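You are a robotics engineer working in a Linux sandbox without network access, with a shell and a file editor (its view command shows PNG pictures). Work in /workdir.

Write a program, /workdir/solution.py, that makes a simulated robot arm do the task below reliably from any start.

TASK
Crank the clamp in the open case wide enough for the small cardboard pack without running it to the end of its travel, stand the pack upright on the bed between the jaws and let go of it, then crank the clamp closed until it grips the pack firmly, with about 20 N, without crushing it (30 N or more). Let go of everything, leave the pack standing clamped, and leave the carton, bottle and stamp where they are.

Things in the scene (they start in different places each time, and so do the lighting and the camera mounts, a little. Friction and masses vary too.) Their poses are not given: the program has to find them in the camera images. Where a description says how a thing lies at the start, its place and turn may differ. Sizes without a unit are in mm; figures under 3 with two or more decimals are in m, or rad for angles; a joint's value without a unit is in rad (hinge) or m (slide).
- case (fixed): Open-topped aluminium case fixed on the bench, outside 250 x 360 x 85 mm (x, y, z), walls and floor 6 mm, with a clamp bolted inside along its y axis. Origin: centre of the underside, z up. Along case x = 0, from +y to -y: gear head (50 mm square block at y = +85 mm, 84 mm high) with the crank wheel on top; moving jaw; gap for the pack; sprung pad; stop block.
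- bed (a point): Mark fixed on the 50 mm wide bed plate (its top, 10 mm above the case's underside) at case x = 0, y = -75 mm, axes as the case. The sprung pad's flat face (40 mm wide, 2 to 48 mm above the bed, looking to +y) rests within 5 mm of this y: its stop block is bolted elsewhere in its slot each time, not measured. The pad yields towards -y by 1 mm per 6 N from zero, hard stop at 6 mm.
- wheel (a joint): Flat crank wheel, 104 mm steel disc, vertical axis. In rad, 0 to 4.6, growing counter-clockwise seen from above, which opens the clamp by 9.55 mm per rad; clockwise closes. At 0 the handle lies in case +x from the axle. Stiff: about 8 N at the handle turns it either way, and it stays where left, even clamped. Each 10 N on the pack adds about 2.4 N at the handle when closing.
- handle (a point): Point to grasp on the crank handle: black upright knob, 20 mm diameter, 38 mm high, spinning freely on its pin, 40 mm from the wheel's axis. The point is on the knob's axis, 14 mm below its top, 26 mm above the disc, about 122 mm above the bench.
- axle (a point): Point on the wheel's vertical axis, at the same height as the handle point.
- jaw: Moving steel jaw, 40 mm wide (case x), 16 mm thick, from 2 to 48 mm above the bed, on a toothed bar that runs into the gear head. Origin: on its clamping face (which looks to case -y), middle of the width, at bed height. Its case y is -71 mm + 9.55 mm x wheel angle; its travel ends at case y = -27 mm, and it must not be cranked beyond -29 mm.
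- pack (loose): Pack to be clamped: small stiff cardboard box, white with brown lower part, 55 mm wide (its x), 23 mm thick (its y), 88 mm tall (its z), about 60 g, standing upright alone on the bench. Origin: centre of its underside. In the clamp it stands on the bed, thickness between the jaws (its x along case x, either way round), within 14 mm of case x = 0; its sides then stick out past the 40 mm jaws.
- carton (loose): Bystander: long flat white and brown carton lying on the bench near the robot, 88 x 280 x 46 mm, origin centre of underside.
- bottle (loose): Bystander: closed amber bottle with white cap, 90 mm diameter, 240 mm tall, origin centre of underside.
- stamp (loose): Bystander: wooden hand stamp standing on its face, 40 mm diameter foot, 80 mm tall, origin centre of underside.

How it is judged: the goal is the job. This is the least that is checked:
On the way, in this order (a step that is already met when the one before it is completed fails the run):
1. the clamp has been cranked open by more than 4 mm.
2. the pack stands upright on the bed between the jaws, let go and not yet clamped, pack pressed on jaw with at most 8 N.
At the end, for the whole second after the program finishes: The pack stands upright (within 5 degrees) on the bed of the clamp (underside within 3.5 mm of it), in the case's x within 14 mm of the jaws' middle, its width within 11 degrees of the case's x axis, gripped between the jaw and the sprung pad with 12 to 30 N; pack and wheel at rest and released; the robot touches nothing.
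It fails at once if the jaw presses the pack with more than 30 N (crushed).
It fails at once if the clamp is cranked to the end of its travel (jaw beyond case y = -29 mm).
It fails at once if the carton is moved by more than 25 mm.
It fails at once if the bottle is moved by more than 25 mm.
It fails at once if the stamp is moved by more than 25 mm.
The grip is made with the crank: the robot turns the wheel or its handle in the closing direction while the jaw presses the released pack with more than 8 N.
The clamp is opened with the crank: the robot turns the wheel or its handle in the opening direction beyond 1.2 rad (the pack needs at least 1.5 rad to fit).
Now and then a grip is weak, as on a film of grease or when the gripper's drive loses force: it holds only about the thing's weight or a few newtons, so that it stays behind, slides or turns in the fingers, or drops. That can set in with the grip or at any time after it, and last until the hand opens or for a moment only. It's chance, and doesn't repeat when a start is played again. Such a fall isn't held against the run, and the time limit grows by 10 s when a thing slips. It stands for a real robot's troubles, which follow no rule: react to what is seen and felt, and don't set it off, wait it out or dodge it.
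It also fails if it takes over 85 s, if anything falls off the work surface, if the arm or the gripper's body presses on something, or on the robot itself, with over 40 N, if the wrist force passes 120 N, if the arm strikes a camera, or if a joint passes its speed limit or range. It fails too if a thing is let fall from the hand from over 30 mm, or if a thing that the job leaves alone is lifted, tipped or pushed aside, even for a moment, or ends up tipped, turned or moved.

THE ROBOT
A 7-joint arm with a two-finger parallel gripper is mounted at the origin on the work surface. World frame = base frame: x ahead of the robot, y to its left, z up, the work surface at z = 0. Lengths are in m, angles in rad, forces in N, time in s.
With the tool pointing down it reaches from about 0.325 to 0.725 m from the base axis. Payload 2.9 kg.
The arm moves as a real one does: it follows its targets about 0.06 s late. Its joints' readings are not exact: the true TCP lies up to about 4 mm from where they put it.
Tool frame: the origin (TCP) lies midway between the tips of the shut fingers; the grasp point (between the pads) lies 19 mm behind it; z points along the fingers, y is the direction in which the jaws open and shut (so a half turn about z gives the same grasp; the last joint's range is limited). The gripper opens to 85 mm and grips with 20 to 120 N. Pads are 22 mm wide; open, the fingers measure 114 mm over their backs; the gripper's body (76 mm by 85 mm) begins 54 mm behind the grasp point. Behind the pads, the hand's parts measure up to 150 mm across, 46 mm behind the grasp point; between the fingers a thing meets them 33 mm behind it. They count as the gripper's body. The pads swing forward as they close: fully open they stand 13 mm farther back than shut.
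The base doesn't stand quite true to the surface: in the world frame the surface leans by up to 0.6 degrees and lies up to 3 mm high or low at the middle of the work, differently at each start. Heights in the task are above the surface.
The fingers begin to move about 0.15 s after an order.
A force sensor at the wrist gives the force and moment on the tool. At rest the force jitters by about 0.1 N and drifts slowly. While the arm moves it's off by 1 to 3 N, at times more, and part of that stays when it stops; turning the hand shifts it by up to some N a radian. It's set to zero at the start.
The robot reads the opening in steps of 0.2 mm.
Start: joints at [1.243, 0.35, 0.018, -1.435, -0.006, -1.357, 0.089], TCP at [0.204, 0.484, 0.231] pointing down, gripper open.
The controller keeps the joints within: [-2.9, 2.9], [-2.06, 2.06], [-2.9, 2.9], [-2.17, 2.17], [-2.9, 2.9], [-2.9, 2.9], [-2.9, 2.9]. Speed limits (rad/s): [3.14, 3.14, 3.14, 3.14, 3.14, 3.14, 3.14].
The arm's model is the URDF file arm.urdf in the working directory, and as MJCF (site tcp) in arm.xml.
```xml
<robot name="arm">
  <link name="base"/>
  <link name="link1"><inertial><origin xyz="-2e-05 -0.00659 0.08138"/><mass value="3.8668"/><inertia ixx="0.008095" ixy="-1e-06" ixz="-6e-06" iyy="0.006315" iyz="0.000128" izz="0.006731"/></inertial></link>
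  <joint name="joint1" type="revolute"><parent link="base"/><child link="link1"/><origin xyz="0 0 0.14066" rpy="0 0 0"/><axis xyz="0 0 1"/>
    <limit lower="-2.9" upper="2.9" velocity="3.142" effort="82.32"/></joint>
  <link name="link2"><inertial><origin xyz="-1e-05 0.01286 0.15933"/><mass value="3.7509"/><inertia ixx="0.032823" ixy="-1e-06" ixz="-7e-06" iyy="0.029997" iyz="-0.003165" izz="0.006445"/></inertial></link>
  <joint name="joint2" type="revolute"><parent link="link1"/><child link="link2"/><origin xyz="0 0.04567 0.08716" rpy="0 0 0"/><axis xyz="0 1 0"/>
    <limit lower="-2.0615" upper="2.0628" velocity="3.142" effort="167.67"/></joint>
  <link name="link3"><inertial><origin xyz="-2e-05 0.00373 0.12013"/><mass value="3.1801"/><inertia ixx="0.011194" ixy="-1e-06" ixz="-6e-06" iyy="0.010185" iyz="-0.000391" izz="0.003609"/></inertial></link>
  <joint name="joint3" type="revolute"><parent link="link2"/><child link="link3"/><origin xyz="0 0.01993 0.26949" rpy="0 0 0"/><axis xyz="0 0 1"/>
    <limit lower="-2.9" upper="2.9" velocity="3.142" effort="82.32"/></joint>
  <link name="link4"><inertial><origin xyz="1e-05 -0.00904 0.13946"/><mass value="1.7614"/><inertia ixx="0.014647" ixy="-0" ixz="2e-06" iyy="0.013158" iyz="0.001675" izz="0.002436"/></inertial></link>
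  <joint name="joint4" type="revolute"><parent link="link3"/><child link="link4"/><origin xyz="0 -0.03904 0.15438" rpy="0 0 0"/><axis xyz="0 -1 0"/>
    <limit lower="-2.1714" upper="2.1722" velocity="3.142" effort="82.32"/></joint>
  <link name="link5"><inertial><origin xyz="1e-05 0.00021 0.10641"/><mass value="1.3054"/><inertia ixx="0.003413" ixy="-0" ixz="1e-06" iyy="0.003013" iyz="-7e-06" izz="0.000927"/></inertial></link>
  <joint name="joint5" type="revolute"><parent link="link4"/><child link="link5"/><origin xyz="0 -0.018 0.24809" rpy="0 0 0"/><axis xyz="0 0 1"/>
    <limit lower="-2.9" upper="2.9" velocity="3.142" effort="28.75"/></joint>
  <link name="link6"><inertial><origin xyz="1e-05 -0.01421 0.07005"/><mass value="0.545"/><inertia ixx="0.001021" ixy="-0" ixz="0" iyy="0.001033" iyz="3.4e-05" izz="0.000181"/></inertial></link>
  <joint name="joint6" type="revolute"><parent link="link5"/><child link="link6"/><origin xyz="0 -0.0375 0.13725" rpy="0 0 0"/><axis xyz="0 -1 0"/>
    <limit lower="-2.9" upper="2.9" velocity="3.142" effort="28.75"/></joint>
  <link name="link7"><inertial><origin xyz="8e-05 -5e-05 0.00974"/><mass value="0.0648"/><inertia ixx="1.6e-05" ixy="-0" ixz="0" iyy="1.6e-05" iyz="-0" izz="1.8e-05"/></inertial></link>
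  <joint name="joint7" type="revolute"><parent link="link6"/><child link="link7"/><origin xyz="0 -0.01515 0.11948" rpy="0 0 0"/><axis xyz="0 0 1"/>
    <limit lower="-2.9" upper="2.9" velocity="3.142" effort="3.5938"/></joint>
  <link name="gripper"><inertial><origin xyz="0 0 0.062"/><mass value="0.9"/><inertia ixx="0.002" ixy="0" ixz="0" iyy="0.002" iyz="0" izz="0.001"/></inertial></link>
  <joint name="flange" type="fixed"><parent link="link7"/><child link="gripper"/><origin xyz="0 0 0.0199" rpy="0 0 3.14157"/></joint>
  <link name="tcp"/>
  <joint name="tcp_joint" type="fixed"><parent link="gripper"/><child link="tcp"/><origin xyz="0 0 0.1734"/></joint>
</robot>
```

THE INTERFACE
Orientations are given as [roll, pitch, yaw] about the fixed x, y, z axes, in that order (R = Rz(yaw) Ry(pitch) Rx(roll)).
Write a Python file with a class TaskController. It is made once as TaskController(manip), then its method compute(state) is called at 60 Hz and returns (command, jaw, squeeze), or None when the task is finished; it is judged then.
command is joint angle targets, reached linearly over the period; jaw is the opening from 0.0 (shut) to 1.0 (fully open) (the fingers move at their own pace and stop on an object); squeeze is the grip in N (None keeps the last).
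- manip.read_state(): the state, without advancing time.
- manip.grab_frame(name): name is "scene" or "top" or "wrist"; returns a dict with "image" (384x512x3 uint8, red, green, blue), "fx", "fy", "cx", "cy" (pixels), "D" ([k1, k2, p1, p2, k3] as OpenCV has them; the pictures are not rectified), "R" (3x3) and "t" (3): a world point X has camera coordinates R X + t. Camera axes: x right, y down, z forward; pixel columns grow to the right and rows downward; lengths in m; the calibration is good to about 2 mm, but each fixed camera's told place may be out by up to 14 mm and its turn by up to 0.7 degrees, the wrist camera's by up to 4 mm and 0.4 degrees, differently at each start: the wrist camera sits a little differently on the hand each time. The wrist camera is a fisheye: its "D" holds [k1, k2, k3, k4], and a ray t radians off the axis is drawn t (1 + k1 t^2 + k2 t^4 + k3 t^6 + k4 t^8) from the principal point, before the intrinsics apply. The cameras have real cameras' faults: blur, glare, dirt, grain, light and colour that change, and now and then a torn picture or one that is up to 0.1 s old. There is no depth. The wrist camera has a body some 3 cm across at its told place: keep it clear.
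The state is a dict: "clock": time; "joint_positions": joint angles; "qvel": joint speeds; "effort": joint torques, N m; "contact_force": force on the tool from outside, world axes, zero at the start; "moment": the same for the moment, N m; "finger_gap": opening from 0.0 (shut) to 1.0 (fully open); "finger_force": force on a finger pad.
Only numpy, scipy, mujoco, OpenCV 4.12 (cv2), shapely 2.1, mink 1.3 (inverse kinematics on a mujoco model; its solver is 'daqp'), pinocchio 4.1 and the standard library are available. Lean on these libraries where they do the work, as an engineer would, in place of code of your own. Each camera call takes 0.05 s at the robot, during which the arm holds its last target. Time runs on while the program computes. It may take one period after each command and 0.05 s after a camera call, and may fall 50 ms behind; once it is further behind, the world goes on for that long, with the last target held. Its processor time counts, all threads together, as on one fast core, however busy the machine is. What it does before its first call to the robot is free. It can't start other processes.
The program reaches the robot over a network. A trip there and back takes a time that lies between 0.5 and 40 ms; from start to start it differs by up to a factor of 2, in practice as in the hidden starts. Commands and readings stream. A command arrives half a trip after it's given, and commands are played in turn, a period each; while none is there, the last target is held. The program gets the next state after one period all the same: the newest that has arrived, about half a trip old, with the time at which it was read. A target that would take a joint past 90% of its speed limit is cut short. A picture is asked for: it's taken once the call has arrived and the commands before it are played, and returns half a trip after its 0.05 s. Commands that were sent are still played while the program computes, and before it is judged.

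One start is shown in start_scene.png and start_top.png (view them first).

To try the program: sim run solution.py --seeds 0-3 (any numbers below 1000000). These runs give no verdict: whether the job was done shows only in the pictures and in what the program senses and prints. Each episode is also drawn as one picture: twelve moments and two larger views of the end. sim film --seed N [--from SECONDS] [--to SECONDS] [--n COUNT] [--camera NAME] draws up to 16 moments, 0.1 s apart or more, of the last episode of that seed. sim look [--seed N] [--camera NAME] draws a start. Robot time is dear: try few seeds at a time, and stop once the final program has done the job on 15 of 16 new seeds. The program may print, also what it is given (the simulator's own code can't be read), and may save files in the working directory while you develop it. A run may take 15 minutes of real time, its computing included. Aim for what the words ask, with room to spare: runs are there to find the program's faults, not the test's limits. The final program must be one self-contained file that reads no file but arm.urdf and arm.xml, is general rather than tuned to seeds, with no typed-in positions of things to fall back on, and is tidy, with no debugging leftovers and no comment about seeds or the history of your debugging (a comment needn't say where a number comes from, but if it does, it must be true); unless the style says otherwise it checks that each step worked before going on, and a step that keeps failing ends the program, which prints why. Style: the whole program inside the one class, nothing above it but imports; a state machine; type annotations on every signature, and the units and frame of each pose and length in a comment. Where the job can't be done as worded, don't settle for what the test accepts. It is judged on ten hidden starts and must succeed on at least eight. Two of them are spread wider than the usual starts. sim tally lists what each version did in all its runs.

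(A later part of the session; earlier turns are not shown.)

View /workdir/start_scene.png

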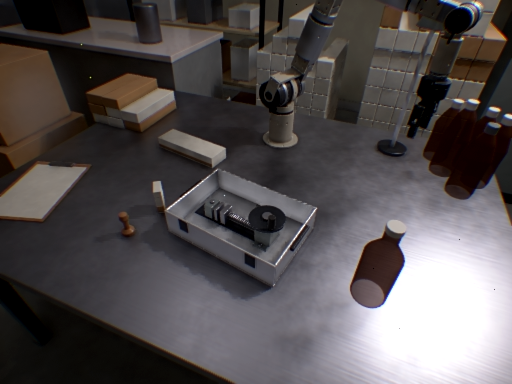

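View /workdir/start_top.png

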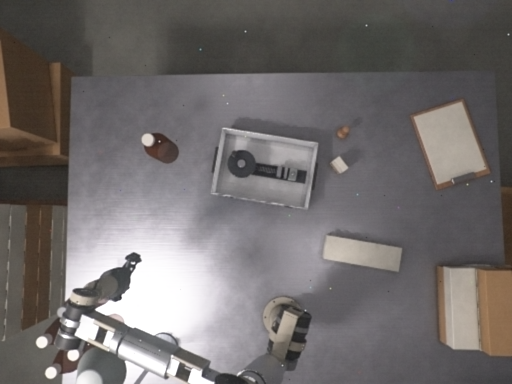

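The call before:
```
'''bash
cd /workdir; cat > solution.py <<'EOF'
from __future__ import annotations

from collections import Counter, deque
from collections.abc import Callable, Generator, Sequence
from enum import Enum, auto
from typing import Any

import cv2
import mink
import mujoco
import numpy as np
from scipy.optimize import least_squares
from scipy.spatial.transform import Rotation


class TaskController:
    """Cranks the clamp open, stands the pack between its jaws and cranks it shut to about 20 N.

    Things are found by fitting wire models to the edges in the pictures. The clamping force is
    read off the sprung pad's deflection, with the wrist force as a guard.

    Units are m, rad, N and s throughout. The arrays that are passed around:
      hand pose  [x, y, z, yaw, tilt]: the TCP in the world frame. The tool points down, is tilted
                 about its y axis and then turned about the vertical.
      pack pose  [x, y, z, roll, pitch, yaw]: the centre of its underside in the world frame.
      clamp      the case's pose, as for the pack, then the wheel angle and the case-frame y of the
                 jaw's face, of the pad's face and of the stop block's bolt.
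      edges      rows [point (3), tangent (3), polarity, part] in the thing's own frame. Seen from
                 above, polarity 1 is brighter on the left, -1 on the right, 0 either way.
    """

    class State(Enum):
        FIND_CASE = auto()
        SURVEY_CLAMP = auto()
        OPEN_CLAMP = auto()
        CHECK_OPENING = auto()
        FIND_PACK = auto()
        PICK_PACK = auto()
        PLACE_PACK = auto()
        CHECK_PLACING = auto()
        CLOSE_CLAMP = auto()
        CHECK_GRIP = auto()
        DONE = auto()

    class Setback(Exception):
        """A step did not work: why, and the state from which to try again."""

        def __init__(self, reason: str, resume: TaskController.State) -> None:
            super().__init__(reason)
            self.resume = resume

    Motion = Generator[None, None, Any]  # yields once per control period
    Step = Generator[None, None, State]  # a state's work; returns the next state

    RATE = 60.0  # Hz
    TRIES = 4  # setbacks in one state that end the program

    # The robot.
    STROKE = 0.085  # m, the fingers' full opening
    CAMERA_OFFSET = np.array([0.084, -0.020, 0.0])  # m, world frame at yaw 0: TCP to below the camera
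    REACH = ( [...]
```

View /tmp/w.png

```text
dev/data/p2_0.428_0.122.pkl 0.67 0.41 [ 0.4391  0.1223 -0.0067 -0.0038 -0.0024 -0.324   0.411  -0.0672 -0.0711 -0.1032] [-0.0012 -0.0013 -0.0036 -0.0032  0.0036  0.0043] 
   d [-0.0002 -0.0003  0.0002 -0.0036  0.0009  0.0029 -0.142   0.0002 -0.0002]
     [ 0.4391  0.1223 -0.0067 -0.0038 -0.0024 -0.324   0.4087 -0.0672 -0.071  -0.1031]
   [ 0.38   -0.285  -0.0067  0.      0.      2.3038] (array([ 0.383 , -0.276 , -0.0067,  0.    ,  0.    ,  2.5133]), 0.48821263015270233) [ 0.382  -0.2755 -0.0089  0.      0.      2.5179] [0.86, 0.82, 0.88, 0.58, 0.78, 0.96, 0.86, 0.92, 0.79] [0.28 0.15 0.14 0.04 0.54 0.06]
dev/data/p2_0.489_0.032.pkl 0.68 0.5 [ 0.4691  0.03   -0.0029 -0.001   0.0088  0.1949  0.7657 -0.0641 -0.0712 -0.1035] [-0.0022  0.0014 -0.0009  0.004   0.0001 -0.0029] 
   d [ 0.0002  0.      0.0003 -0.0003 -0.0032 -0.0031  0.0016  0.0004 -0.    ]
     [ 0.469   0.0302 -0.0029 -0.001   0.0088  0.1949  0.7643 -0.0643 -0.0714 -0.1037]
   [ 0.58   -0.27   -0.0029  0.      0.      2.5133] (array([ 0.583 , -0.27  , -0.0029,  0.    ,  0.    ,  2.7227]), 0.5373796406202018) [ 0.5841 -0.2694  0.0008  0.      0.      2.6147] [0.76, 0.74, 0.77, 0.53, 0.64, 0.96, 0.88, 0.96, 0.61] [0.25 0.13 0.18 0.04 0.58 0.06]
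dev/data/p2_0.607_0.173.pkl 0.72 0.59 [ 0.6012  0.1653 -0.0013 -0.0035 -0.0031 -0.2201  0.5319 -0.0668 -0.0789 -0.1113] [-0.0004  0.0023  0.0002 -0.0023 -0.0041  0.001 ] 
   d [-0.0001  0.0001 -0.0003 -0.0014 -0.0001 -0.0005  0.0008 -0.     -0.0005]
     [ 0.6012  0.1655 -0.0013 -0.0035 -0.0031 -0.2201  0.5318 -0.067  -0.0792 -0.1114]
   [ 0.6    -0.37   -0.0013  0.      0.      1.885 ] (array([ 0.603 , -0.37  , -0.0013,  0.    ,  0.    ,  1.885 ]), 0.5023478213697672) [ 0.6023 -0.3679  0.0071  0.      0.      1.9073] [0.89, 0.84, 0.87, 0.66, 0.86, 0.99, 0.96, 0.9, 0.68] [0.29 0.12 0.14 0.05 0.89 0.11]
dev/data/p2_0.617_-0.008.pkl 0.71 0.41 [ 0.614  -0.0063 -0.0063  0.0074  0.0061 -0.1415  0.3475 -0.0683 -0.0769 -0.1092] [-0.0017  0.0035 -0.0018  0.0021 -0.005   0.0067] 
   d [-0.      0.0001 -0.0001 -0.0008 -0.0034 -0.0012 -0.0578 -0.0001 -0.0005]
     [ 0.614  -0.0063 -0.0063  0.0074  0.0061 -0.1415  0.347  -0.0683 -0.0768 -0.1092]
   [ 0.16   -0.615  -0.0063  0.      0.      0.    ] (array([ 0.124 , -0.651 , -0.0063,  0.    ,  0.    ,  0.    ]), 0.0) [ 0.124  -0.651  -0.0063  0.      0.      0.    ] [0.82, 0.8, 0.78, 0.66, 0.79, 0.96, 0.93, 0.81, 0.0] [0.29 0.16 0.19 0.06 0.78 0.09]
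dev/data/p2_0.617_-0.033.pkl 0.75 0.5 [ 0.6169 -0.0293 -0.0049  0.0062  0.0096 -0.2404  0.6463 -0.0652 -0.079  -0.111 ] [ 0.0016 -0.0013 -0.0028 -0.0001 -0.0049  0.0001] 
   d [ 0.0003  0.0001  0.0004  0.0017 -0.0024 -0.0019  0.0022  0.0003 -0.0003]
     [ 0.6169 -0.0293 -0.0049  0.0062  0.0096 -0.2404  0.6475 -0.0651 -0.079  -0.111 ]
   [ 0.46   -0.265  -0.0049  0.      0.      2.9322] (array([ 0.463 , -0.265 , -0.0049,  0.    ,  0.    ,  2.7227]), 0.6211362238973379) [ 0.4629 -0.2646 -0.0062  0.      0.      2.7364] [0.81, 0.79, 0.78, 0.7, 0.81, 0.93, 0.95, 0.94, 0.74] [0.32 0.21 0.18 0.06 0.9  0.09]
dev/data/p2_0.628_0.180.pkl 0.76 0.42 [ 0.6277  0.1694 -0.0029 -0.0039 -0.0004  0.2503  0.7224 -0.0645 -0.075  -0.1072] [-0.0023  0.0004 -0.0012 -0.0005 -0.0031 -0.006 ] 
   d [ 0.      0.0002  0.     -0.001  -0.0012 -0.0013  0.1129  0.0001 -0.0003]
     [ 0.6277  0.1697 -0.0029 -0.0039 -0.0004  0.2503  0.71   -0.0649 -0.0754 -0.1074]
   [ 0.62   -0.245  -0.0029  0.      0.      0.2094] (array([ 0.626 , -0.239 , -0.0029,  0.    ,  0.    ,  0.    ]), 0.5381581652909517) [ 0.625  -0.2381  0.0036  0.      0.      0.0867] [0.88, 0.84, 0.84, 0.68, 0.87, 0.98, 0.9, 0.93, 0.64] [0.31 0.17 0.23 0.04 0.81 0.08]
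```

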